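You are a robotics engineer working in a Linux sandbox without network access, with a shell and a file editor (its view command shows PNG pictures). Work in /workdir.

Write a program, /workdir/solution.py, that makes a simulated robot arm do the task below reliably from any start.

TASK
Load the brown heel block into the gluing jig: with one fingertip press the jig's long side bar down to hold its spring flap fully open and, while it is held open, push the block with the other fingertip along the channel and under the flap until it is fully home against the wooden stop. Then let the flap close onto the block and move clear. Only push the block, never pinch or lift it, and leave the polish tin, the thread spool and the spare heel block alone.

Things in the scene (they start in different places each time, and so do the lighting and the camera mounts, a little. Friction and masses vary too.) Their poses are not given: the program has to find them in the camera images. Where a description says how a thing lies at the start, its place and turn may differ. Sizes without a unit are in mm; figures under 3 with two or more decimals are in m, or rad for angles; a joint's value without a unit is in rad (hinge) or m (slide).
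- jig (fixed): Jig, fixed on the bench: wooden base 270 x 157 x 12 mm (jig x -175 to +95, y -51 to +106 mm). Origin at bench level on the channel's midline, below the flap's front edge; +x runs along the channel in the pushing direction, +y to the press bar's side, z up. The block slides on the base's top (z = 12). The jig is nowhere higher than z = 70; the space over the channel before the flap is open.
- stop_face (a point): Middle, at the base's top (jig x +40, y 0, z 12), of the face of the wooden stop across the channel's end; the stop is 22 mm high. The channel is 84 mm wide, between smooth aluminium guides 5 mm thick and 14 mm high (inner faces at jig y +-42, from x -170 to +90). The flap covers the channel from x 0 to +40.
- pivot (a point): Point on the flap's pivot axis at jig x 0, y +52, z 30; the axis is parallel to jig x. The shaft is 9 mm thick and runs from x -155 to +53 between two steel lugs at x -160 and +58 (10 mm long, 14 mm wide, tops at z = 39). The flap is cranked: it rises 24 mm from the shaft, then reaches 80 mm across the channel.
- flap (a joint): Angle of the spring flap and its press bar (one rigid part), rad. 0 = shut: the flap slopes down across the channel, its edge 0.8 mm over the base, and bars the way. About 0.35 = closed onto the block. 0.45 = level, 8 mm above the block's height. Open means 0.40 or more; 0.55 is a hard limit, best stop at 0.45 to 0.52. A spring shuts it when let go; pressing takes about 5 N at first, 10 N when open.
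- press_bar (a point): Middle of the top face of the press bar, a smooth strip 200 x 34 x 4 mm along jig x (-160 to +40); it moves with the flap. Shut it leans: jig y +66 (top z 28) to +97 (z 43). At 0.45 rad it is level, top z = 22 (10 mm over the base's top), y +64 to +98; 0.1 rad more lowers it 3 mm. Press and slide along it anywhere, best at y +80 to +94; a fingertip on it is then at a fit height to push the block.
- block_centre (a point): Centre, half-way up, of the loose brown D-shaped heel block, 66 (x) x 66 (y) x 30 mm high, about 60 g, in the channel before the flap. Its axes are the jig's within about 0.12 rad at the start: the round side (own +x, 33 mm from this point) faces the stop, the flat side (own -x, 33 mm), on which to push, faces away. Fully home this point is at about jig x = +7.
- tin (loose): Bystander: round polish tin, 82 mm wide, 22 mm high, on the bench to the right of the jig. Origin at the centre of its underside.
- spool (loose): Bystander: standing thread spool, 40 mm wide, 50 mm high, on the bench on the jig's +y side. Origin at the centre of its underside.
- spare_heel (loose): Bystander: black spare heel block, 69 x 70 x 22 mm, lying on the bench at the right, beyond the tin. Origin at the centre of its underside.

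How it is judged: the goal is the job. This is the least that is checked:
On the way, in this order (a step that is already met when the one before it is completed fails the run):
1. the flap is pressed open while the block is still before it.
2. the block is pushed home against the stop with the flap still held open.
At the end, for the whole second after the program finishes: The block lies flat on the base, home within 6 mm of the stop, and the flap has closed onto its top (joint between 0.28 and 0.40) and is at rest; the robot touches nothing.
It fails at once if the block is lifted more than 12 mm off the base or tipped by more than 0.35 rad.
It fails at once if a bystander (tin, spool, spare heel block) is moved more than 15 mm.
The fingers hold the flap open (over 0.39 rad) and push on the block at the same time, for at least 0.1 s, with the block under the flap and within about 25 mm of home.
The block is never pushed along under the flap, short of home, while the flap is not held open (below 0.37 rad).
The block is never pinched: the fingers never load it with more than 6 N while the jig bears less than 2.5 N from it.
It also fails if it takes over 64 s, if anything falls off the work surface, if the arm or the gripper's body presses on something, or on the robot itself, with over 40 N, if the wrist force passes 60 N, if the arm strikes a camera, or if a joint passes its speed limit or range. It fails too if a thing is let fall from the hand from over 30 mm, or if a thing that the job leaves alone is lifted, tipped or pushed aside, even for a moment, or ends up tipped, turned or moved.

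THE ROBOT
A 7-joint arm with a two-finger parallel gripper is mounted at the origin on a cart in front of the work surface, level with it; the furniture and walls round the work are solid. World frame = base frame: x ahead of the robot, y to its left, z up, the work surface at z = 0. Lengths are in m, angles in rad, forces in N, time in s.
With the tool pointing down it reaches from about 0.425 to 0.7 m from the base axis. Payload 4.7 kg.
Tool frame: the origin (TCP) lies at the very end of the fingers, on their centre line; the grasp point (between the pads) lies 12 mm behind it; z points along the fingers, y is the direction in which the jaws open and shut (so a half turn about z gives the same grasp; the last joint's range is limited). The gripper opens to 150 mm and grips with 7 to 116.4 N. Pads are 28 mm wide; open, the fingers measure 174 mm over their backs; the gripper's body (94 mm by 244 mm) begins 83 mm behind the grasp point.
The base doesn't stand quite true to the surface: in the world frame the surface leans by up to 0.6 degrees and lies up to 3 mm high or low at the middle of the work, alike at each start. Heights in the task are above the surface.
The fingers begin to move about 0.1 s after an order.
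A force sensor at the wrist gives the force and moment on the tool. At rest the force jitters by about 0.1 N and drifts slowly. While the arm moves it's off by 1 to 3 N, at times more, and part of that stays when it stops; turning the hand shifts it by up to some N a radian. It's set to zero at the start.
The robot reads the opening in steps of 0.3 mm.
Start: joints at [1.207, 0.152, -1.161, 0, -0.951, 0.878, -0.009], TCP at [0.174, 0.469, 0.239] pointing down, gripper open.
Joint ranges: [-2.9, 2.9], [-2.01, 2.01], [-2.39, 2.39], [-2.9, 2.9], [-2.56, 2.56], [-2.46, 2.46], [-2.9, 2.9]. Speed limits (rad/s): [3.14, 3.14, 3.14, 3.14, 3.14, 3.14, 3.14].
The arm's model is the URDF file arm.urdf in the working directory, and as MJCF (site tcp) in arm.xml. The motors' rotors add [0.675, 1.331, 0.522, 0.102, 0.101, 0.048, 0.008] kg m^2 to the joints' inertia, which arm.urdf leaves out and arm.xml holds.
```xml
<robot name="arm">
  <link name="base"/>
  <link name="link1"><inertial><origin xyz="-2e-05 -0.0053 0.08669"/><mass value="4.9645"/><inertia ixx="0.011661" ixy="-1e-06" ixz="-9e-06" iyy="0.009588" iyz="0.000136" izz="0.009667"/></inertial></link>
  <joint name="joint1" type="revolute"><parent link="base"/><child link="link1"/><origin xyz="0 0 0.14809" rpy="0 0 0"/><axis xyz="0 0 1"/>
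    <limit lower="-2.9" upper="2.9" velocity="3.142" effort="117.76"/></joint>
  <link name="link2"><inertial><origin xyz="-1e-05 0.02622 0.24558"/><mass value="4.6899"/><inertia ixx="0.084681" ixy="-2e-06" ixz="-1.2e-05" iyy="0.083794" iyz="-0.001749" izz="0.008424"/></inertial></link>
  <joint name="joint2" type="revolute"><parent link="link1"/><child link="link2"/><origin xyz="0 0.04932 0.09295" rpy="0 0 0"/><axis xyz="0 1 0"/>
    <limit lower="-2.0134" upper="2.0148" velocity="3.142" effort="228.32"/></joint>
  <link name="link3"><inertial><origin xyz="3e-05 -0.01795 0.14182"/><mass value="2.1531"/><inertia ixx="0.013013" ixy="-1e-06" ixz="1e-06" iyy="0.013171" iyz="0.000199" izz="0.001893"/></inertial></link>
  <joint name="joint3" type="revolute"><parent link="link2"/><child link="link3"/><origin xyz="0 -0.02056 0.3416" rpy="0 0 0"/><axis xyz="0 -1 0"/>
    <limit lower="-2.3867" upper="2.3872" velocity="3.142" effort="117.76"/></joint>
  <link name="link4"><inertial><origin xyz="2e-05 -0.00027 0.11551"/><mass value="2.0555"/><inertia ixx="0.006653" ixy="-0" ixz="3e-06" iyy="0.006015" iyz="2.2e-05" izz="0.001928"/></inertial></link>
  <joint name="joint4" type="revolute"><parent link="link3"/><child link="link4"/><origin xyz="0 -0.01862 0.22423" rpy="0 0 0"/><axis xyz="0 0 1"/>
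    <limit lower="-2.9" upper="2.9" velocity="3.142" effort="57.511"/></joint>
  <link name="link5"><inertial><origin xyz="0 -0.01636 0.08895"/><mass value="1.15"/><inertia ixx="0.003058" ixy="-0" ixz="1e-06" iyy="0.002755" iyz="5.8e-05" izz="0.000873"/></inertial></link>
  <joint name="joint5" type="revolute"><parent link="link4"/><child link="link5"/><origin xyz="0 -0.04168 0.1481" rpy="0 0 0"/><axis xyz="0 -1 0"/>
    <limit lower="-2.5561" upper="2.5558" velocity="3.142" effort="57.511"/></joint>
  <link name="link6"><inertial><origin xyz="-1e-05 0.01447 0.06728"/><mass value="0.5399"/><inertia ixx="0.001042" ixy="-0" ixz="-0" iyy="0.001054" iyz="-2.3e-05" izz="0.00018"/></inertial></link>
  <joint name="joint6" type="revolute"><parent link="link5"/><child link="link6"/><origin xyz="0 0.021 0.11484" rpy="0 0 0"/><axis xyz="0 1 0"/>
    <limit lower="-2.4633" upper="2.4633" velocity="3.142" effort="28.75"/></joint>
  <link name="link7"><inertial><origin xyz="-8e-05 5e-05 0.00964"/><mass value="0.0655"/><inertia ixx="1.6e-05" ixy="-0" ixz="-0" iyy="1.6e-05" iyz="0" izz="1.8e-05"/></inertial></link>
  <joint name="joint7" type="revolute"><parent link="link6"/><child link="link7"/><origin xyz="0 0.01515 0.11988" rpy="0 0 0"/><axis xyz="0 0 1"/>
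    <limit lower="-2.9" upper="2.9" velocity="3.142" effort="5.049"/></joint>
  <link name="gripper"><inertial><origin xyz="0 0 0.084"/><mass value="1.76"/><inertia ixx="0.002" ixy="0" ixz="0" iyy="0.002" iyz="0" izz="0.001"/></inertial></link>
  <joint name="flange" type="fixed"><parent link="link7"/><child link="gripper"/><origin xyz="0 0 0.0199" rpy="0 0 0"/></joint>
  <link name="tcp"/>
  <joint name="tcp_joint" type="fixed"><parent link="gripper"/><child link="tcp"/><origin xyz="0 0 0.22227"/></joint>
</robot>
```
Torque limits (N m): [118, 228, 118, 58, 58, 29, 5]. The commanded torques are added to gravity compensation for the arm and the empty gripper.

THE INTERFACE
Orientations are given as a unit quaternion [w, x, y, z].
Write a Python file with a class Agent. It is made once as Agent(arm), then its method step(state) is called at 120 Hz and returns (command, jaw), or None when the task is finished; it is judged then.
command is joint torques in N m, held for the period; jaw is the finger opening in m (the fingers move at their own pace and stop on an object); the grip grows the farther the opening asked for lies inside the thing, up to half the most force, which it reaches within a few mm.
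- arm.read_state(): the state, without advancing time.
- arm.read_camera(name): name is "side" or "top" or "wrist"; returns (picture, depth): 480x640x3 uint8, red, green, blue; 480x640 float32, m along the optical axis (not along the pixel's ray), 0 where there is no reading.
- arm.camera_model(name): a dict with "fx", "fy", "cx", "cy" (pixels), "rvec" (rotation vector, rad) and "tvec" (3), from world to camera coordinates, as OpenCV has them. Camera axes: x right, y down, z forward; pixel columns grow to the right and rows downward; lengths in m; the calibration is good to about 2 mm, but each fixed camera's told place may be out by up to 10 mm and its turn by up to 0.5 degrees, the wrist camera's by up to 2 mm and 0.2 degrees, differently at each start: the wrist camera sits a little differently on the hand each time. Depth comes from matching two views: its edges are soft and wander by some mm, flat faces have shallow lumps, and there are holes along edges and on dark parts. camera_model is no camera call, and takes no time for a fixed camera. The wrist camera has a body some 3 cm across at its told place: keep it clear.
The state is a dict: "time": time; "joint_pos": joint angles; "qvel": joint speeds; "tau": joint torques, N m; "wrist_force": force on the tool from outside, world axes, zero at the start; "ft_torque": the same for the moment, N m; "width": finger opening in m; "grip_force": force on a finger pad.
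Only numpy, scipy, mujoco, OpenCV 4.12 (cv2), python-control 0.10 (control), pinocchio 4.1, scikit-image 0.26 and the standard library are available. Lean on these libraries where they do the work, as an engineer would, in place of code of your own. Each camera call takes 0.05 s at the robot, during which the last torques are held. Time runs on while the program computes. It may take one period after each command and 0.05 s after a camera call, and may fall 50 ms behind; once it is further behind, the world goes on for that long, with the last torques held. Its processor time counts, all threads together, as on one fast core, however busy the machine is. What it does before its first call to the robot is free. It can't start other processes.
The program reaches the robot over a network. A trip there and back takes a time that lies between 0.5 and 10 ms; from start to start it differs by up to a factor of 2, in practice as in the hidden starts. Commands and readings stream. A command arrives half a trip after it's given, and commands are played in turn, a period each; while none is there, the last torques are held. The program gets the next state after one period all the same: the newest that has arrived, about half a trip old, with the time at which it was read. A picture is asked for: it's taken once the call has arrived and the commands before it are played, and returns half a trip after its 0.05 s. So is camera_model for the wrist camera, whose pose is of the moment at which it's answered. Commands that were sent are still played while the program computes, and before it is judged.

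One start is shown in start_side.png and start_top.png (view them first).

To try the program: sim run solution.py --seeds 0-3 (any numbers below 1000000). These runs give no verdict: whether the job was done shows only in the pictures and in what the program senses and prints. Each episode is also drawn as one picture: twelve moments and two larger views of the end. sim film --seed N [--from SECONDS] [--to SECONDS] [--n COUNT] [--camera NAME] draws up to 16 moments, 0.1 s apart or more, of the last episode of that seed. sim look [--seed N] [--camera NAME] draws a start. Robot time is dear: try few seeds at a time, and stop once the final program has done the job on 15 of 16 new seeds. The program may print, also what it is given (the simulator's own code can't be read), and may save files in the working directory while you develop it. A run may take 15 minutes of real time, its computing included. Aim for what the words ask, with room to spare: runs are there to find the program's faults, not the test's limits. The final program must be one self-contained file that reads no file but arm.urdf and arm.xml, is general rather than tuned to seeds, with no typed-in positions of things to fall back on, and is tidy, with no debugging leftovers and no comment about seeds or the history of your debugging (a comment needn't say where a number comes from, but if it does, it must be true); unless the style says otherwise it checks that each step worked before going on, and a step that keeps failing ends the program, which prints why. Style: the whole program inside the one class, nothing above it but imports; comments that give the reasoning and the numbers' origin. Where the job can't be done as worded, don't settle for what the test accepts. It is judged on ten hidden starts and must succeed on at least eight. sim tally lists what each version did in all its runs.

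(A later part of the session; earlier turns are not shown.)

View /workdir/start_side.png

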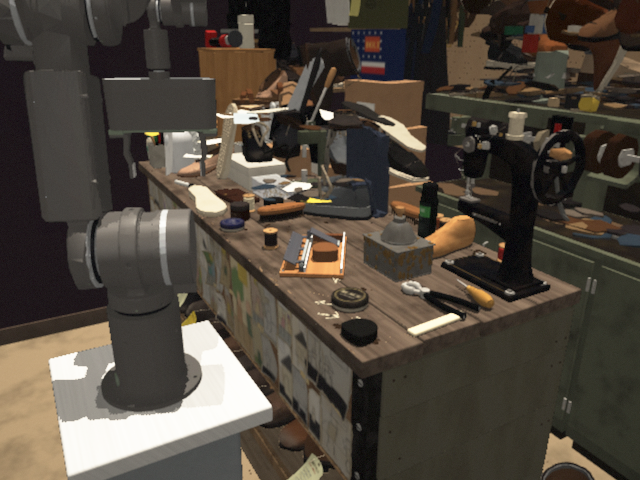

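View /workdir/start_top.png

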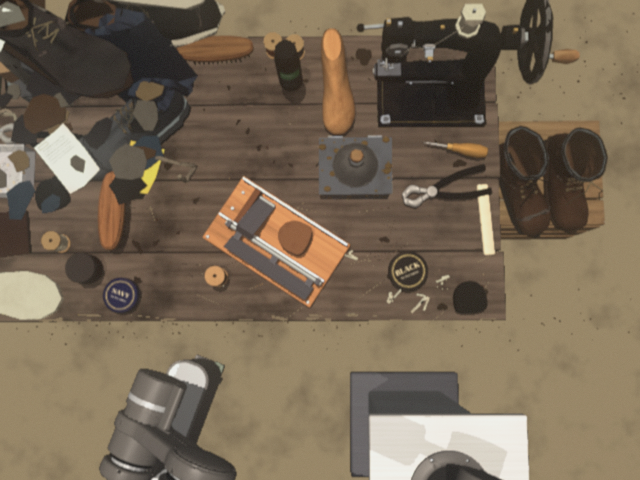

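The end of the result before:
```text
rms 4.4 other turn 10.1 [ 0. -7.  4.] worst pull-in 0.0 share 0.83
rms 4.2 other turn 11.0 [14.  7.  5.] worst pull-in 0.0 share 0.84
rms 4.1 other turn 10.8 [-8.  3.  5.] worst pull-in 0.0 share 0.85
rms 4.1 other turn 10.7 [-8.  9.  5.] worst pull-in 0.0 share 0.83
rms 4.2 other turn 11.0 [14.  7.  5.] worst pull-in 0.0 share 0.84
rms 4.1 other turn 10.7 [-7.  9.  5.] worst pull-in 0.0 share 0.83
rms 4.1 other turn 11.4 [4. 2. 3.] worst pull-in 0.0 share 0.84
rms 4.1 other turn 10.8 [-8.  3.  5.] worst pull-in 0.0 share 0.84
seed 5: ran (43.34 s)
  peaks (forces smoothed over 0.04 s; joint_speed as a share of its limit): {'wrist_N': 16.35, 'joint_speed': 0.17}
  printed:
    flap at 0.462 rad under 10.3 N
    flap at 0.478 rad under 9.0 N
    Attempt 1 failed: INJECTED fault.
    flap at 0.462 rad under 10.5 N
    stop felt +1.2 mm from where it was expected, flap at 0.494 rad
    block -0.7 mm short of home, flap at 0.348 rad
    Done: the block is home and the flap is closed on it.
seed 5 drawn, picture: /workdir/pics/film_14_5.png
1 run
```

```bash
cd /workdir; cat solution.py; sim run solution.py --seeds 100-107
```

```text
import cv2
import mujoco
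import numpy as np
from scipy import ndimage
from scipy.optimize import least_squares
from scipy.spatial.transform import Rotation


class Agent:
    """Loads the heel block into the gluing jig.

    The press bar runs beside the channel, so with the jaws half open across the
    jig one fingertip stands on the bar and the other behind the block, and one
    straight stroke does the job. Poses come from depth alone, which lighting and
    shadows do not disturb. The job is a generator that moves a target pose and
    yields once a period; step() servos the arm to that target.
    Lengths are in m, angles in rad; "jig frame" is as in the task description.
    """

    class Failed(Exception):
        """A step did not work; the message says why."""

    DT = 1 / 120
    ATTEMPTS = 3

    # Jig, block and fingers, from the task description.
    BASE_TOP = 0.012
    BLOCK_TOP = 0.042
    BLOCK_LENGTH = 0.066
    HOME_REAR = -0.026          # the block's flat face at home: stop at 40 mm, less 66
    PIVOT_Y, PIVOT_Z = 0.052, 0.030
    LEVEL = 0.45                # flap angle at which flap and bar are level
    BAR_TOP = 0.022             # the bar's top face when level
    BAR_Y = 0.087               # middle of the advised 80 to 94 mm
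    BAR_END = -0.160
    FINGER_HALF = 0.014         # half the pad's width, along the channel

    FLAP_TOP = 0.056            # the flap's top face when level, measured in wrist pictures
    # Pad face to the middle of the finger behind it, which is what meets the block:
    # in wrist pictures the pad takes 3 of the (174 - 150) / 2 = 12 mm.
    FINGER_MID = 0.0075
    OPEN = 0.485                # middle of the advised 0.45 to 0.52
    BAR_LEVER = 0.030           # m of fingertip travel per rad: 3 mm per 0.1 rad
    JAM = 12                    # N; the drag of bar and block together measures about 5
    CLEAR_Z = 0.085             # 15 mm over the jig's highest point
    # The hand hides all but the top 190 rows of the wrist picture. From these two
    # TCP places (jig frame) those rows cover the flap and the whole channel.
    FLAP_VIEW = (-0.09, 0.03, 0.14)
    CHANNEL_VIEW = (-0.20, 0.03, 0.14)

    # Servo. FRICTION (N m) was measured on this arm in free moves. The gains were
    # chosen on a model with that friction, 9 mrad of gear play (also measured) and
    # up to 18 ms of delay.
    KP = np.array([600, 1800, 700, 90, 150, 60, 8.0])
    KD = np.array([35, 70, 28, 4, 5.5, 2, 0.3])
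    FRICTION = np.array([4.2, 13.5, 10, 2.3, 2.3, 1.15, 0.19])
    BAND = np.array([4, 3, 4, 12, 8, 12, 15]) * 1e-3   # error that calls up the full friction torque
    BLEND = np.array([1, 4, 4, 2, 4, 1, 1])            # 1/s; fast where gravity takes up the play
    # Five joints suffice for a hand that points down. Joints 4 and 6 would have to
    # creep, which their friction does not allow, so they are only held.
    DRIVEN = [0, 1, 2, 4, 6]
    WEIGHT = np.array([1, 1, 1, 0.02, 0.02, 0.02])     # the place counts before the tilt

    def __init__(self, arm):
        self.arm = arm
        self.model = mujoco.MjModel.from_xml_path("arm.xml")
        self.model.opt.gravity[:] = 0       # the robot compensates gravity itself
        self.data = mujoco.MjData(self.model)
        self.relief, self.known = self.jig_relief()
        self.jig_pos = self.jig_rot = None
        self.job = None

    # ------------------------------------------------------------------ servo

    def step(self, state):
        self.state = state
        if self.job is None:
            self.q_ref = np.array(state["joint_pos"], float)
            self.v_ref = np.zeros(7)
            self.motor = self.q_ref.copy()
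            self.friction = self.FRICTION.copy()
            self.force = np.zeros(3)
            self.touching = False
            self.pos, self.rot, _ = self.kinematics(self.q_ref)
            self.jaw = state["width"]
            self.job = self.run()
        self.force += 0.15 * (state["wrist_force"] - self.force)    # 50 ms low-pass
        if not self.touching:       # in free air all that the sensor reads is its offset
            self.offset = self.force.copy()
        try:
            next(self.job)
        except StopIteration:
            return None
        return self.servo(), self.jaw

    def kinematics(self, q):
        """TCP position, rotation and Jacobian."""
        m, d = self.model, self.data
        d.qpos[:] = q
        mujoco.mj_kinematics(m, d)
        mujoco.mj_comPos(m, d)
        jac = np.zeros((6, 7))
        site = d.site("tcp")
        mujoco.mj_jacSite(m, d, jac[:3], jac[3:], site.id)
        return site.xpos.copy(), site.xmat.reshape(3, 3).copy(), jac

    def servo(self):
        """Joint torques that follow the target pose self.pos, self.rot."""
        q = self.q_ref.copy()
        for _ in range(2):
            pos, rot, jac = self.kinematics(q)
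            miss = np.r_[self.pos - pos, Rotation.from_matrix(self.rot @ rot.T).as_rotvec()]
            q[self.DRIVEN] += np.linalg.lstsq(self.WEIGHT[:, None] * jac[:, self.DRIVEN],
                                              self.WEIGHT * miss, rcond=None)[0]
        v = (q - self.q_ref) / self.DT
        self.data.qvel[:] = v
        self.data.qacc[:] = (v - self.v_ref) / self.DT
        mujoco.mj_inverse(self.model, self.data)
        self.q_ref, self.v_ref = q, v

        # Angles are read at the link and speeds at the motor, with play between.
        # Feedback on the link angle hunts, so integrate the motor's speed and pull
        # that estimate only slowly towards the link angle.
        speed = self.state["qvel"]
        self.motor += self.DT * (speed + self.BLEND * (self.state["joint_pos"] - self.motor))
        error = q - self.motor

        # Friction is fed forward and its size learnt while a joint moves. Unlike an
        # integrator this is right at once when the joint turns round.
        lag = self.KP * error * np.sign(v) * (abs(v) > 0.005)
        self.friction = np.clip(self.friction + 1.5 * self.DT * lag,
                                0.6 * self.FRICTION, 1.5 * self.FRICTION)
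        return (self.data.qfrc_inverse + self.KP * error + self.KD * (v - speed)
                + self.friction * np.clip(v / 0.002 + error / self.BAND, -1, 1)
                # Bear most of the load, so that the spring and the drag do not bend the path.
                - 0.9 * jac[:3].T @ (self.force - self.offset))

    # ----------------------------------------------------------------- motion

    def to_jig(self, points):
        return (points - self.jig_pos) @ self.jig_rot

    def target(self):
        """Where the TCP is told to be, jig frame."""
        return self.to_jig(self.pos)

    def tcp(self):
        """Where the TCP is, jig frame."""
        return self.to_jig(self.kinematics(self.state["joint_pos"])[0])

    def pressing(self):
        """Force with which the hand presses down."""
        return (self.force - self.offset) @ self.jig_rot[:, 2]

    def drag(self):
        """Force that holds the hand back along the channel."""
        return (self.offset - self.force) @ self.jig_rot[:, 0]

    def wait(self, seconds):
        for _ in range(round(seconds / self.DT)):
            yield

    def move(self, place, speed):
        """Minimum-jerk line to a place in the jig frame, at the given mean speed.

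        The hand ends pointing down, jaws across the jig, its camera facing the flap.
        """
        pos, rot = self.pos, self.rot
        shift = self.jig_pos + self.jig_rot @ place - pos
        turn = Rotation.from_matrix(self.jig_rot @ np.diag([-1.0, 1, -1]) @ rot.T).as_rotvec()
        length = np.linalg.norm(shift)
        # The square root keeps the peak acceleration, 5.8 * length / seconds^2, under 0.4 m/s^2.
        seconds = max(length / speed, np.sqrt(15 * length), np.linalg.norm(turn) / 0.5, 0.5)
        for u in np.linspace(0, 1, round(seconds / self.DT) + 1)[1:]:
            s = u ** 3 * (10 - 15 * u + 6 * u * u)
            self.pos = pos + s * shift
            self.rot = Rotation.from_rotvec(s * turn).as_matrix() @ rot
            yield

    def slide(self, speed):
        """One period of travel along the channel."""
        self.pos = self.pos + self.jig_rot[:, 0] * speed * self.DT

    # ----------------------------------------------------------------- vision

    def cloud(self, camera):
        """World points of one depth picture, less those far above or below the bench."""
        depth = self.arm.read_camera(camera)[1]
        c = self.arm.camera_model(camera)
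        row, col = np.nonzero(depth)
        z = depth[row, col]
        points = np.c_[(col - c["cx"]) / c["fx"] * z, (row - c["cy"]) / c["fy"] * z, z]
        points = (points - c["tvec"]) @ Rotation.from_rotvec(c["rvec"]).as_matrix()
        return points[(points[:, 2] > -0.04) & (points[:, 2] < 0.09)]

    def look_from(self, place):
        """Wrist points from a place in the jig frame, once the hand has stopped swaying."""
        yield from self.move(place, 0.12)
        yield from self.wait(0.6)
        return self.cloud("wrist")

    def plate_height(self, y, level_top, angle):
        """Height at y of the top of the flap or the bar, at a given flap angle."""
        tilt = angle - self.LEVEL
        return (self.PIVOT_Z + (level_top - self.PIVOT_Z) / np.cos(tilt)
                - (y - self.PIVOT_Y) * np.tan(tilt))

    def jig_relief(self):
        """Height map of the shut, empty jig, and a mask of where it can be trusted.

        Cells are 1 mm, indexed [x, y], with the jig's origin at [200, 200].
        """
        x, y = np.mgrid[-200:200, -200:200] * 1e-3

        def within(x0, x1, y0, y1):
            return (abs(x - (x0 + x1) / 2) < (x1 - x0) / 2 + 1e-4) & \
                   (abs(y - (y0 + y1) / 2) < (y1 - y0) / 2 + 1e-4)

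        relief = np.zeros(x.shape)
        for area, top in [
            (within(-0.175, 0.095, -0.051, 0.106), self.BASE_TOP),
            (within(-0.170, 0.090, -0.047, -0.042), 0.026),     # guides
            (within(-0.170, 0.090, 0.042, 0.047), 0.026),
            (within(-0.155, 0.053, 0.048, 0.056), 0.034),       # shaft
            (within(-0.165, -0.155, 0.045, 0.059), 0.039),      # lugs
            (within(0.053, 0.063, 0.045, 0.059), 0.039),
            (within(0.040, 0.056, -0.042, 0.042), 0.034),       # stop; thickness from wrist pictures
            (within(-0.160, 0.040, 0.066, 0.097), self.plate_height(y, self.BAR_TOP, 0)),
            (within(0.0, 0.040, -0.030, 0.044), self.plate_height(y, self.FLAP_TOP, 0)),
            (within(0.0, 0.040, 0.044, 0.056), 0.055 - 1.8 * (y - 0.044)),  # crank, likewise
        ]:
            relief = np.maximum(relief, area * top)
        # Trust a 15 mm rim of bench too, but not the channel, where the block lies.
        known = within(-0.190, 0.110, -0.066, 0.121) & ~within(-0.150, -0.006, -0.040, 0.040)
        return relief, known

    def find_jig(self):
        """Rough jig pose: match the relief, at every turn, to the top camera's heights."""
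        points = self.cloud("top")[::2]
        yield
        # The bench is the commonest height; its tilt shows the camera's error.
        bench = points[abs(points[:, 2] - np.median(points[:, 2])) < 0.02][::20]
        terms = np.c_[bench[:, :2], np.ones(len(bench))]
        plane = least_squares(lambda p: terms @ p - bench[:, 2], np.zeros(3), lambda p: terms,
                              loss="cauchy", f_scale=0.002).x
        heights = points[:, 2] - points[:, :2] @ plane[:2] - plane[2]
        yield
        cell = 0.006
        corner = points[:, :2].min(axis=0)
        index = tuple(((points[:, :2] - corner) / cell).round().astype(int).T)
        total, count = np.zeros((2, index[0].max() + 1, index[1].max() + 1))
        np.add.at(total, index, heights)
        np.add.at(count, index, 1)
        # Cells without a reading (floor, tall things) count as too high to be the jig.
        seen = np.where(count > 0, total / np.maximum(count, 1), 0.07).astype(np.float32)
        seen = cv2.medianBlur(seen, 3)
        relief = cv2.GaussianBlur(self.relief, (0, 0), 4).astype(np.float32)
        best = (np.inf,)
        half = 38       # cells; holds the jig at any turn about its origin
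        padded = np.pad(seen, half, constant_values=0.07)
        for yaw in np.radians(np.arange(0, 360, 4)):
            yield
            c, s = 1000 * cell * np.cos(yaw), 1000 * cell * np.sin(yaw)
            turn = np.array([[c, -s], [s, c]])      # OpenCV's (column, row) is (y, x)
            warp = np.c_[turn, 200 - turn @ [half, half]]
            shape, mask = (cv2.warpAffine(a, warp, (2 * half + 1,) * 2,
                                          flags=cv2.INTER_NEAREST | cv2.WARP_INVERSE_MAP)
                           for a in (relief, self.known.astype(np.float32)))
            cost = cv2.matchTemplate(padded, shape, cv2.TM_SQDIFF, mask=mask) / mask.sum()
            least, _, (col, row), _ = cv2.minMaxLoc(cost)
            best = min(best, (least, yaw, row, col))
        least, yaw, row, col = best
        if np.sqrt(least) > 0.008:      # the jig matches to about 4 mm
            raise self.Failed(f"no jig in the top picture (best match {1e3 * np.sqrt(least):.1f} mm rms)")
        self.jig_pos = np.r_[corner + cell * np.array([row, col]), 0]
        self.jig_rot = Rotation.from_euler("z", yaw).as_matrix()

    def fit_jig(self, points, blurs):
        """Refine the jig's pose on wrist points; returns the share of them that it explains.

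        Each blur (mm) of the relief is one pass: a wide one pulls in from afar, a
        narrow one is as soft as the camera's edges.
        """
        for blur in blurs:
            yield
            relief = cv2.GaussianBlur(self.relief, (0, 0), blur)
            local = self.to_jig(points[::len(points) // 12000 + 1])
            local = local[ndimage.map_coordinates(self.known, 200 + 1000 * local[:, :2].T, order=0)]
            if len(local) < 500:
                return 0.0

            def misfit(p):
                moved = (local - p[:3]) @ Rotation.from_rotvec(p[3:]).as_matrix()
                return moved[:, 2] - ndimage.map_coordinates(relief, 200 + 1000 * moved[:, :2].T, order=1)

            fit = least_squares(misfit, np.zeros(6), loss="soft_l1", f_scale=0.0005 * blur,
                                x_scale=[1, 1, 1, 10, 10, 10], ftol=1e-4, max_nfev=15)
            self.jig_pos = self.jig_pos + self.jig_rot @ fit.x[:3]
            self.jig_rot = self.jig_rot @ Rotation.from_rotvec(fit.x[3:]).as_matrix()
        return np.mean(abs(fit.fun) < 0.003)

    def level_jig(self, points):
        """Set the jig's height and lean from flat faces alone: soft edges bias fit_jig's."""
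        x, y, z = self.to_jig(points[::10]).T
        channel = (abs(y) < 0.035) & (abs(x + 0.04) < 0.128)
        bench = (abs(y - 0.0275) > 0.09) & (abs(y - 0.0275) < 0.15)
        rise = z - channel * self.BASE_TOP
        flat = (channel | bench) & (abs(rise) < 0.004)
        terms = np.c_[x, y, np.ones(len(x))][flat]
        a, b, c = least_squares(lambda p: terms @ p - rise[flat], np.zeros(3), lambda p: terms,
                                loss="soft_l1", f_scale=0.0005).x
        self.jig_pos = self.jig_pos + self.jig_rot[:, 2] * c
        self.jig_rot = self.jig_rot @ Rotation.from_rotvec([b, -a, 0]).as_matrix()

    def find_block(self, points):
        """x of the middle of the block's flat face and y of its centre, jig frame."""
        x, y, z = self.to_jig(points).T
        top = (abs(z - self.BLOCK_TOP) < 0.008) & (abs(y) < 0.042) & (x > -0.175) & (x < -0.004)
        mask = np.zeros((180, 100), np.uint8)       # 1 mm cells from x = -180, y = -50
        mask[(180 + 1000 * x[top]).round().astype(int), (50 + 1000 * y[top]).round().astype(int)] = 1
        mask = cv2.morphologyEx(mask, cv2.MORPH_CLOSE, np.ones((3, 3), np.uint8))
        mask = cv2.morphologyEx(mask, cv2.MORPH_OPEN, np.ones((5, 5), np.uint8))
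        labels, count = ndimage.label(mask)
        if count == 0:
            raise self.Failed("no block in the channel")
        mask = labels == 1 + np.bincount(labels.ravel())[1:].argmax()
        across = np.flatnonzero(mask.any(axis=0))
        if not 52 <= len(across) <= 80:
            raise self.Failed(f"the thing in the channel is {len(across)} mm wide, not 66")
        middle = across.mean()
        face = across[abs(across - middle) <= 18]   # clear of the rounded corners
        rear = mask[:, face].argmax(axis=0).mean() - 0.5    # the first cell's near edge
        return (rear - 180) / 1000, (middle - 50) / 1000

    def flap_angle(self, points):
        """Flap angle from the heights of bar and flap over the base in one picture.

        Taking the base from the same picture cancels the camera's height error.
        """
        x, y, z = self.to_jig(points).T
        ahead = x > self.tcp()[0] + 0.03            # not the fingers
        base = ahead & (abs(y) < 0.036) & (x < 0.09) & (abs(z - self.BASE_TOP) < 0.005)
        bar = ahead & (abs(y - 0.082) < 0.009) & (x < 0.035) & (z > 0.015) & (z < 0.05)
        flap = (abs(y + 0.005) < 0.015) & (abs(x - 0.02) < 0.013) & (z > 0.044) & (z < 0.07)
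        if base.sum() < 100 or bar.sum() < 100:
            raise self.Failed("the wrist camera does not see the press bar and the base")
        z = z - np.median(z[base]) + self.BASE_TOP
        # The flap has the longer lever, but is out of view from the channel's far end.
        part, level_top = (flap, self.FLAP_TOP) if flap.sum() > 300 else (bar, self.BAR_TOP)
        return least_squares(lambda a: self.plate_height(y[part], level_top, a[0]) - z[part],
                             [self.LEVEL], loss="soft_l1", f_scale=0.0005).x[0]

    # -------------------------------------------------------------------- job

    def survey(self):
        """Find the jig to about a millimetre; returns the wrist points, block included."""
        start = self.pos
        for _ in range(self.ATTEMPTS):
            if self.jig_pos is not None:        # get out of the top camera's way again
                yield from self.move(self.to_jig(start), 0.15)
            try:
                yield from self.find_jig()
                points = yield from self.look_from(self.FLAP_VIEW)
                yield from self.fit_jig(points, (8, 4, 2))
                points = np.r_[points, (yield from self.look_from(self.CHANNEL_VIEW))]
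                share = yield from self.fit_jig(points, (4, 2))
                if share < 0.65:        # a good fit explains about 0.8; the rest is edges
                    raise self.Failed(f"the jig's shape explains only {share:.0%} of the wrist points")
                self.level_jig(points)
                return points
            except self.Failed as error:
                fault = error
        raise fault

    def press(self, rear, centre):
        """Set one fingertip down behind the block and press the bar with the other."""
        # Push in line with the block's centre, so that it is not steered aside.
        self.jaw = self.BAR_Y - centre - 2 * self.FINGER_MID
        # The gear play lets the hand wander some 5 mm; leave 14 behind the block.
        x, y = rear - self.FINGER_HALF - 0.014, (self.BAR_Y + centre) / 2
        if x < self.BAR_END:
            raise self.Failed("the block lies too far back to reach it from the press bar")
        yield from self.move([x, y, self.CLEAR_Z], 0.08)
        yield from self.move([x, y, 0.050], 0.04)       # the shut bar's edge is at 43 mm
        yield from self.wait(0.4)
        if abs(self.state["width"] - self.jaw) > 0.002:
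            raise self.Failed("the jaws did not reach their opening")
        self.touching = True
        # Go no deeper than level: until the flap's angle has been seen, the height is
        # only as good as the camera's place (2 mm), and the hard limit is 3 mm lower.
        for _ in self.move([x, y, self.BAR_TOP], 0.011):
            if self.pressing() > 22:        # about twice what the spring takes
                raise self.Failed("the hand met something hard on the way down")
            yield
        yield from self.trim_flap()

    def trim_flap(self):
        """Look at the flap and correct the hand's height until it is well open."""
        for _ in range(4):
            yield from self.wait(0.4)
            angle = self.flap_angle(self.cloud("wrist"))
            print(f"flap at {angle:.3f} rad under {self.pressing():.1f} N")
            if angle < 0.2:
                raise self.Failed("the fingertip is not on the press bar")
            # At rest the arm sticks up to 1.3 mm (0.04 rad) off its target and makes
            # that up only once it slides. So correct from where it really is, and do
            # not wait for more than it can give.
            height = self.tcp()[2] + (angle - self.OPEN) * self.BAR_LEVER
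            yield from self.move(np.r_[self.target()[:2], height], 0.004)
            if abs(angle - self.OPEN) < 0.05:
                return
        raise self.Failed(f"the flap does not settle open ({angle:.2f} rad)")

    def check_held(self, holding):
        """The spring's force shows, between pictures, that the bar is still down."""
        if self.pressing() < 0.5 * holding:
            raise self.Failed("the fingertip lost the press bar")

    def advance(self, x):
        """Slide along the bar to x, pushing the block if it is in the way."""
        holding = self.pressing()
        for _ in self.move(np.r_[x, self.target()[1:]], 0.018):
            self.check_held(holding)
            if self.drag() > self.JAM:
                raise self.Failed("the block jams in the channel")
            yield

    def push(self):
        """Push the block under the open flap until the stop is felt."""
        home = self.HOME_REAR - self.FINGER_HALF
        # With the block's nose 6 mm before the flap, the flap itself has come into
        # view: make sure of its angle before going under.
        gate = -0.006 - self.BLOCK_LENGTH - self.FINGER_HALF
        if self.target()[0] < gate - 0.005:
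            yield from self.advance(gate)
            yield from self.trim_flap()

        # The force reading is off by some N while the arm moves, so the stop is felt
        # as a rise over the drag of the same stroke's last second: 3 N, against a
        # measured ripple of under 1 N. The last 15 mm are slow, for a soft landing.
        holding, speed, drags = self.pressing(), 0.0, []
        while True:
            gap = home - self.tcp()[0]
            speed += np.clip((0.015 if gap > 0.015 else 0.007) - speed, -0.03 * self.DT, 0.03 * self.DT)
            self.slide(speed)
            yield
            self.check_held(holding)
            drag = self.drag()
            if gap > 0.008 or not drags:
                drags.append(drag)
            if drag > np.median(drags[-120:]) + 3 and gap < 0.008:
                break
            if drag > self.JAM:
                raise self.Failed(f"the block jams {1e3 * gap:.0f} mm short of home")
            if self.target()[0] > home + 0.015:
                raise self.Failed("the stop was not felt")
        while speed > 0:
            speed -= 0.06 * self.DT
            self.slide(speed)
            yield
        yield from self.wait(0.3)
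        angle = self.flap_angle(self.cloud("wrist"))
        print(f"stop felt {1e3 * gap:+.1f} mm from where it was expected, flap at {angle:.3f} rad")
        if angle < 0.40:
            raise self.Failed("the flap was not open when the block came home")

    def release(self):
        """Back off the block, so as not to drag it up, and let the flap down gently."""
        x, y, z = self.target()
        if z < self.BLOCK_TOP:
            x = min(x, self.tcp()[0]) - 0.008
            yield from self.move([x, y, z], 0.01)
            yield from self.move([x, y, 0.048], 0.012)
        self.touching = False
        yield from self.move([x, y, max(z, self.CLEAR_Z)], 0.05)

    def inspect(self):
        """Check from above that the block is home and the flap rests on it."""
        points = yield from self.look_from(self.FLAP_VIEW)
        short, angle = self.HOME_REAR - self.find_block(points)[0], self.flap_angle(points)
        print(f"block {1e3 * short:+.1f} mm short of home, flap at {angle:.3f} rad")
        # 4 mm: the 6 allowed, less 2 for the camera.
        if short > 0.004 or not 0.28 < angle < 0.40:
            raise self.Failed("the block is not clamped at home")

    def run(self):
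        """The whole job. A failed attempt lets go, looks again and starts from there."""
        try:
            points = yield from self.survey()
            for attempt in range(self.ATTEMPTS):
                try:
                    if attempt:
                        points = yield from self.look_from(self.FLAP_VIEW)
                        points = np.r_[points, (yield from self.look_from(self.CHANNEL_VIEW))]
                    yield from self.press(*self.find_block(points))
                    yield from self.push()
                    yield from self.release()
                    yield from self.inspect()
                    print("Done: the block is home and the flap is closed on it.")
                    return
                except self.Failed as error:
                    print(f"Attempt {attempt + 1} failed: {error}.")
                    yield from self.release()
                if self.state["time"] > 35:     # an attempt takes about 25 of the 64 s allowed
                    break
            raise self.Failed("the block could not be loaded")
        except self.Failed as error:
            print(f"Giving up: {error}.")
seed 100: ran (26.96 s, 0.05 s of it while the program computed)
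  peaks (forces smoothed over 0.04 s; joint_speed as a share of its limit): {'wrist_N': 16.95, 'joint_speed': 0.16}
  printed:
    flap at 0.503 rad under 11.0 N
    flap at 0.489 rad under 9.1 N
    stop felt -1.0 mm from where it was expected, flap at 0.501 rad
    block -0.2 mm short of home, flap at 0.352 rad
    Done: the block is home and the flap is closed on it.
seed 101: ran (28.13 s, 0.05 s of it while the program computed)
  peaks (forces smoothed over 0.04 s; joint_speed as a share of its limit): {'wrist_N': 17.04, 'joint_speed': 0.18}
  printed:
    flap at 0.467 rad under 10.2 N
    flap at 0.491 rad under 9.8 N
    stop felt -1.8 mm from where it was expected, flap at 0.501 rad
    block -0.5 mm short of home, flap at 0.353 rad
    Done: the block is home and the flap is closed on it.
seed 102: ran (27.22 s)
  peaks (forces smoothed over 0.04 s; joint_speed as a share of its limit): {'wrist_N': 16.35, 'joint_speed': 0.19}
  printed:
    flap at 0.515 rad under 11.1 N
    flap at 0.479 rad under 8.7 N
    stop felt +0.2 mm from where it was expected, flap at 0.499 rad
    block -0.8 mm short of home, flap at 0.350 rad
    Done: the block is home and the flap is closed on it.
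seed 103: ran (27.49 s)
  peaks (forces smoothed over 0.04 s; joint_speed as a share of its limit): {'wrist_N': 15.61, 'joint_speed': 0.15}
  printed:
    flap at 0.453 rad under 10.2 N
    flap at 0.482 rad under 9.5 N
    stop felt -1.9 mm from where it was expected, flap at 0.499 rad
    block -1.1 mm short of home, flap at 0.346 rad
    Done: the block is home and the flap is closed on it.
seed 104: ran (27.64 s)
  peaks (forces smoothed over 0.04 s; joint_speed as a share of its limit): {'wrist_N': 17.51, 'joint_speed': 0.18}
  printed:
    flap at 0.501 rad under 11.0 N
    flap at 0.481 rad under 9.1 N
    stop felt -1.0 mm from where it was expected, flap at 0.497 rad
    block -0.8 mm short of home, flap at 0.351 rad
    Done: the block is home and the flap is closed on it.
seed 105: ran (27.87 s)
  peaks (forces smoothed over 0.04 s; joint_speed as a share of its limit): {'wrist_N': 16.59, 'joint_speed': 0.18}
  printed:
    flap at 0.453 rad under 10.4 N
    flap at 0.478 rad under 10.0 N
    stop felt -0.4 mm from where it was expected, flap at 0.509 rad
    block -1.1 mm short of home, flap at 0.349 rad
    Done: the block is home and the flap is closed on it.
seed 106: ran (26.92 s)
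  peaks (forces smoothed over 0.04 s; joint_speed as a share of its limit): {'wrist_N': 15.7, 'joint_speed': 0.16}
  printed:
    flap at 0.472 rad under 10.3 N
    flap at 0.473 rad under 9.2 N
    stop felt -0.3 mm from where it was expected, flap at 0.498 rad
    block -1.0 mm short of home, flap at 0.353 rad
    Done: the block is home and the flap is closed on it.
seed 107: ran (27.43 s, 0.05 s of it while the program computed)
  peaks (forces smoothed over 0.04 s; joint_speed as a share of its limit): {'wrist_N': 16.17, 'joint_speed': 0.16}
  printed:
    flap at 0.508 rad under 11.1 N
    flap at 0.480 rad under 8.9 N
    stop felt +0.5 mm from where it was expected, flap at 0.489 rad
    block -0.9 mm short of home, flap at 0.351 rad
    Done: the block is home and the flap is closed on it.
seed 100 drawn, picture: /workdir/pics/film_22_100.png
seed 101 drawn, picture: /workdir/pics/film_22_101.png
seed 102 drawn, picture: /workdir/pics/film_22_102.png
seed 103 drawn, picture: /workdir/pics/film_22_103.png
seed 104 drawn, picture: /workdir/pics/film_22_104.png
seed 105 drawn, picture: /workdir/pics/film_22_105.png
seed 106 drawn, picture: /workdir/pics/film_22_106.png
seed 107 drawn, picture: /workdir/pics/film_22_107.png
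8 run
```

```bash
cd /workdir; sim run solution.py --seeds 108-115 | grep -v drawn; python3 -c "
import cv2,glob,numpy as np
fs=[glob.glob(f'pics/film_*_{s}.png')[0] for s in range(100,116)]
T=[]
for f in fs:
    im=cv2.imread(f);T.append(np.hstack([im[675:925,60:480],cv2.resize(im[780:980,760:1100],(425,250))]))
cv2.imwrite('m.png',np.vstack([np.hstack(T[i:i+2]) for i in range(0,16,2)]))"; sim tally
```

View /workdir/m.png

```text
seed 108: ran (28.21 s)
  peaks (forces smoothed over 0.04 s; joint_speed as a share of its limit): {'wrist_N': 16.18, 'joint_speed': 0.16}
  printed:
    flap at 0.529 rad under 11.7 N
    flap at 0.480 rad under 9.1 N
    stop felt -1.7 mm from where it was expected, flap at 0.501 rad
    block -0.6 mm short of home, flap at 0.353 rad
    Done: the block is home and the flap is closed on it.
seed 109: ran (28.09 s)
  peaks (forces smoothed over 0.04 s; joint_speed as a share of its limit): {'wrist_N': 15.08, 'joint_speed': 0.17}
  printed:
    flap at 0.432 rad under 9.6 N
    flap at 0.492 rad under 12.0 N
    flap at 0.479 rad under 10.0 N
    stop felt -0.0 mm from where it was expected, flap at 0.502 rad
    block -0.6 mm short of home, flap at 0.347 rad
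    Done: the block is home and the flap is closed on it.
seed 110: ran (29.14 s)
  peaks (forces smoothed over 0.04 s; joint_speed as a share of its limit): {'wrist_N': 16.43, 'joint_speed': 0.15}
  printed:
    flap at 0.432 rad under 8.9 N
    flap at 0.491 rad under 11.0 N
    flap at 0.483 rad under 9.3 N
    stop felt -1.0 mm from where it was expected, flap at 0.496 rad
    block -0.4 mm short of home, flap at 0.350 rad
    Done: the block is home and the flap is closed on it.
seed 111: ran (27.03 s)
  peaks (forces smoothed over 0.04 s; joint_speed as a share of its limit): {'wrist_N': 16.47, 'joint_speed': 0.16}
  printed:
    flap at 0.497 rad under 11.3 N
    flap at 0.479 rad under 9.2 N
    stop felt -0.1 mm from where it was expected, flap at 0.497 rad
    block -0.9 mm short of home, flap at 0.351 rad
    Done: the block is home and the flap is closed on it.
seed 112: ran (28.26 s)
  peaks (forces smoothed over 0.04 s; joint_speed as a share of its limit): {'wrist_N': 14.74, 'joint_speed': 0.2}
  printed:
    flap at 0.436 rad under 9.3 N
    flap at 0.467 rad under 9.1 N
    stop felt -0.1 mm from where it was expected, flap at 0.492 rad
    block -0.8 mm short of home, flap at 0.350 rad
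    Done: the block is home and the flap is closed on it.
seed 113: ran (27.43 s, 0.06 s of it while the program computed)
  peaks (forces smoothed over 0.04 s; joint_speed as a share of its limit): {'wrist_N': 16.76, 'joint_speed': 0.17}
  printed:
    flap at 0.510 rad under 11.0 N
    flap at 0.484 rad under 9.0 N
    stop felt +0.9 mm from where it was expected, flap at 0.492 rad
    block -1.1 mm short of home, flap at 0.319 rad
    Done: the block is home and the flap is closed on it.
seed 114: ran (27.74 s, 0.05 s of it while the program computed)
  peaks (forces smoothed over 0.04 s; joint_speed as a share of its limit): {'wrist_N': 16.39, 'joint_speed': 0.14}
  printed:
    flap at 0.446 rad under 9.1 N
    flap at 0.472 rad under 8.8 N
    stop felt -1.1 mm from where it was expected, flap at 0.487 rad
    block -0.6 mm short of home, flap at 0.346 rad
    Done: the block is home and the flap is closed on it.
seed 115: ran (28.51 s)
  peaks (forces smoothed over 0.04 s; joint_speed as a share of its limit): {'wrist_N': 14.59, 'joint_speed': 0.14}
  printed:
    flap at 0.532 rad under 11.6 N
    flap at 0.481 rad under 9.3 N
    stop felt +0.7 mm from where it was expected, flap at 0.510 rad
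    block -0.9 mm short of home, flap at 0.349 rad
    Done: the block is home and the flap is closed on it.
8 run
version 1, grab.py: 2 runs, on seeds 1-2; peak wrist force 3 N, highest fall 0 mm, largest shift of a thing to be left alone 0 mm
version 2, t1.py: 1 runs, on seeds 1; peak wrist force 3 N, highest fall 0 mm, largest shift of a thing to be left alone 0 mm
version 3, t1.py: 1 runs, on seeds 1; peak wrist force 8 N, highest fall 0 mm, largest shift of a thing to be left alone 0 mm
version 4, dbg.py: 1 runs, on seeds 1; peak wrist force 15 N, highest fall 0 mm, largest shift of a thing to be left alone 0 mm
version 5, dbg.py: 4 runs, on seeds 1-4; peak wrist force 16 N, highest fall 0 mm, largest shift of a thing to be left alone 0 mm
version 6, dbg.py: 4 runs, on seeds 1-2,4,6; peak wrist force 17 N, highest fall 0 mm, largest shift of a thing to be left alone 0 mm
version 7, inj.py: 1 runs, on seeds 5; peak wrist force 16 N, highest fall 0 mm, largest shift of a thing to be left alone 0 mm
version 8, solution.py as it stands: 16 runs, on seeds 100-115; peak wrist force 18 N, highest fall 0 mm, largest shift of a thing to be left alone 0 mm
```

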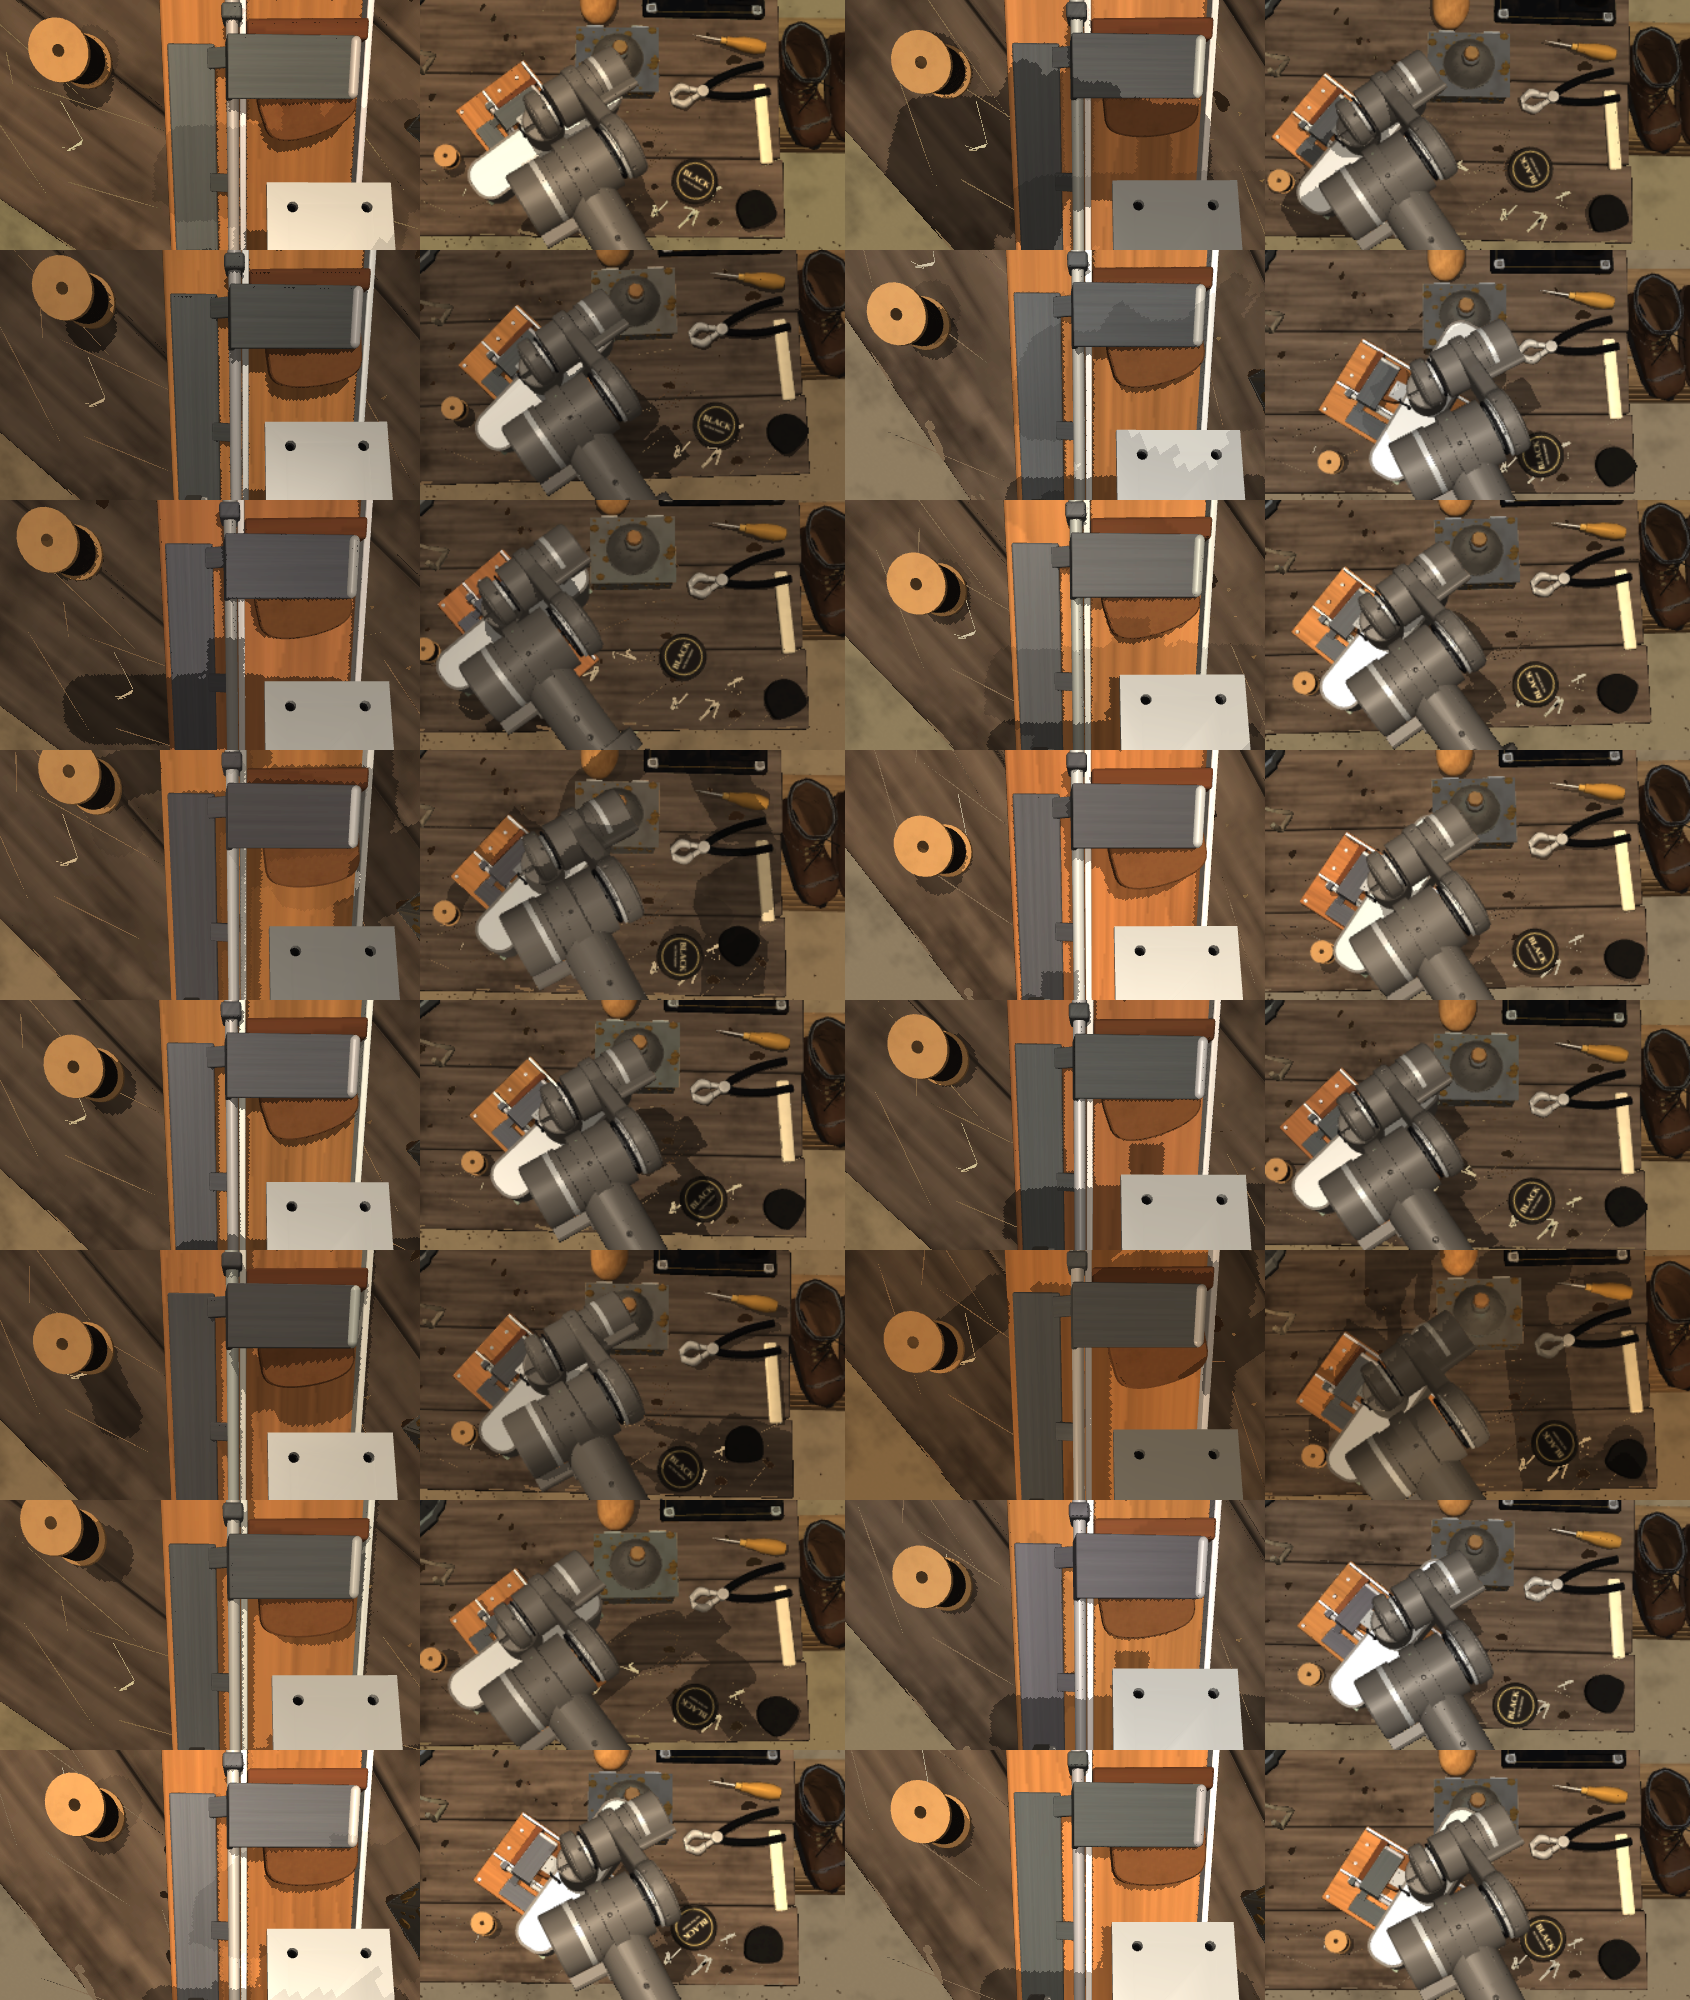

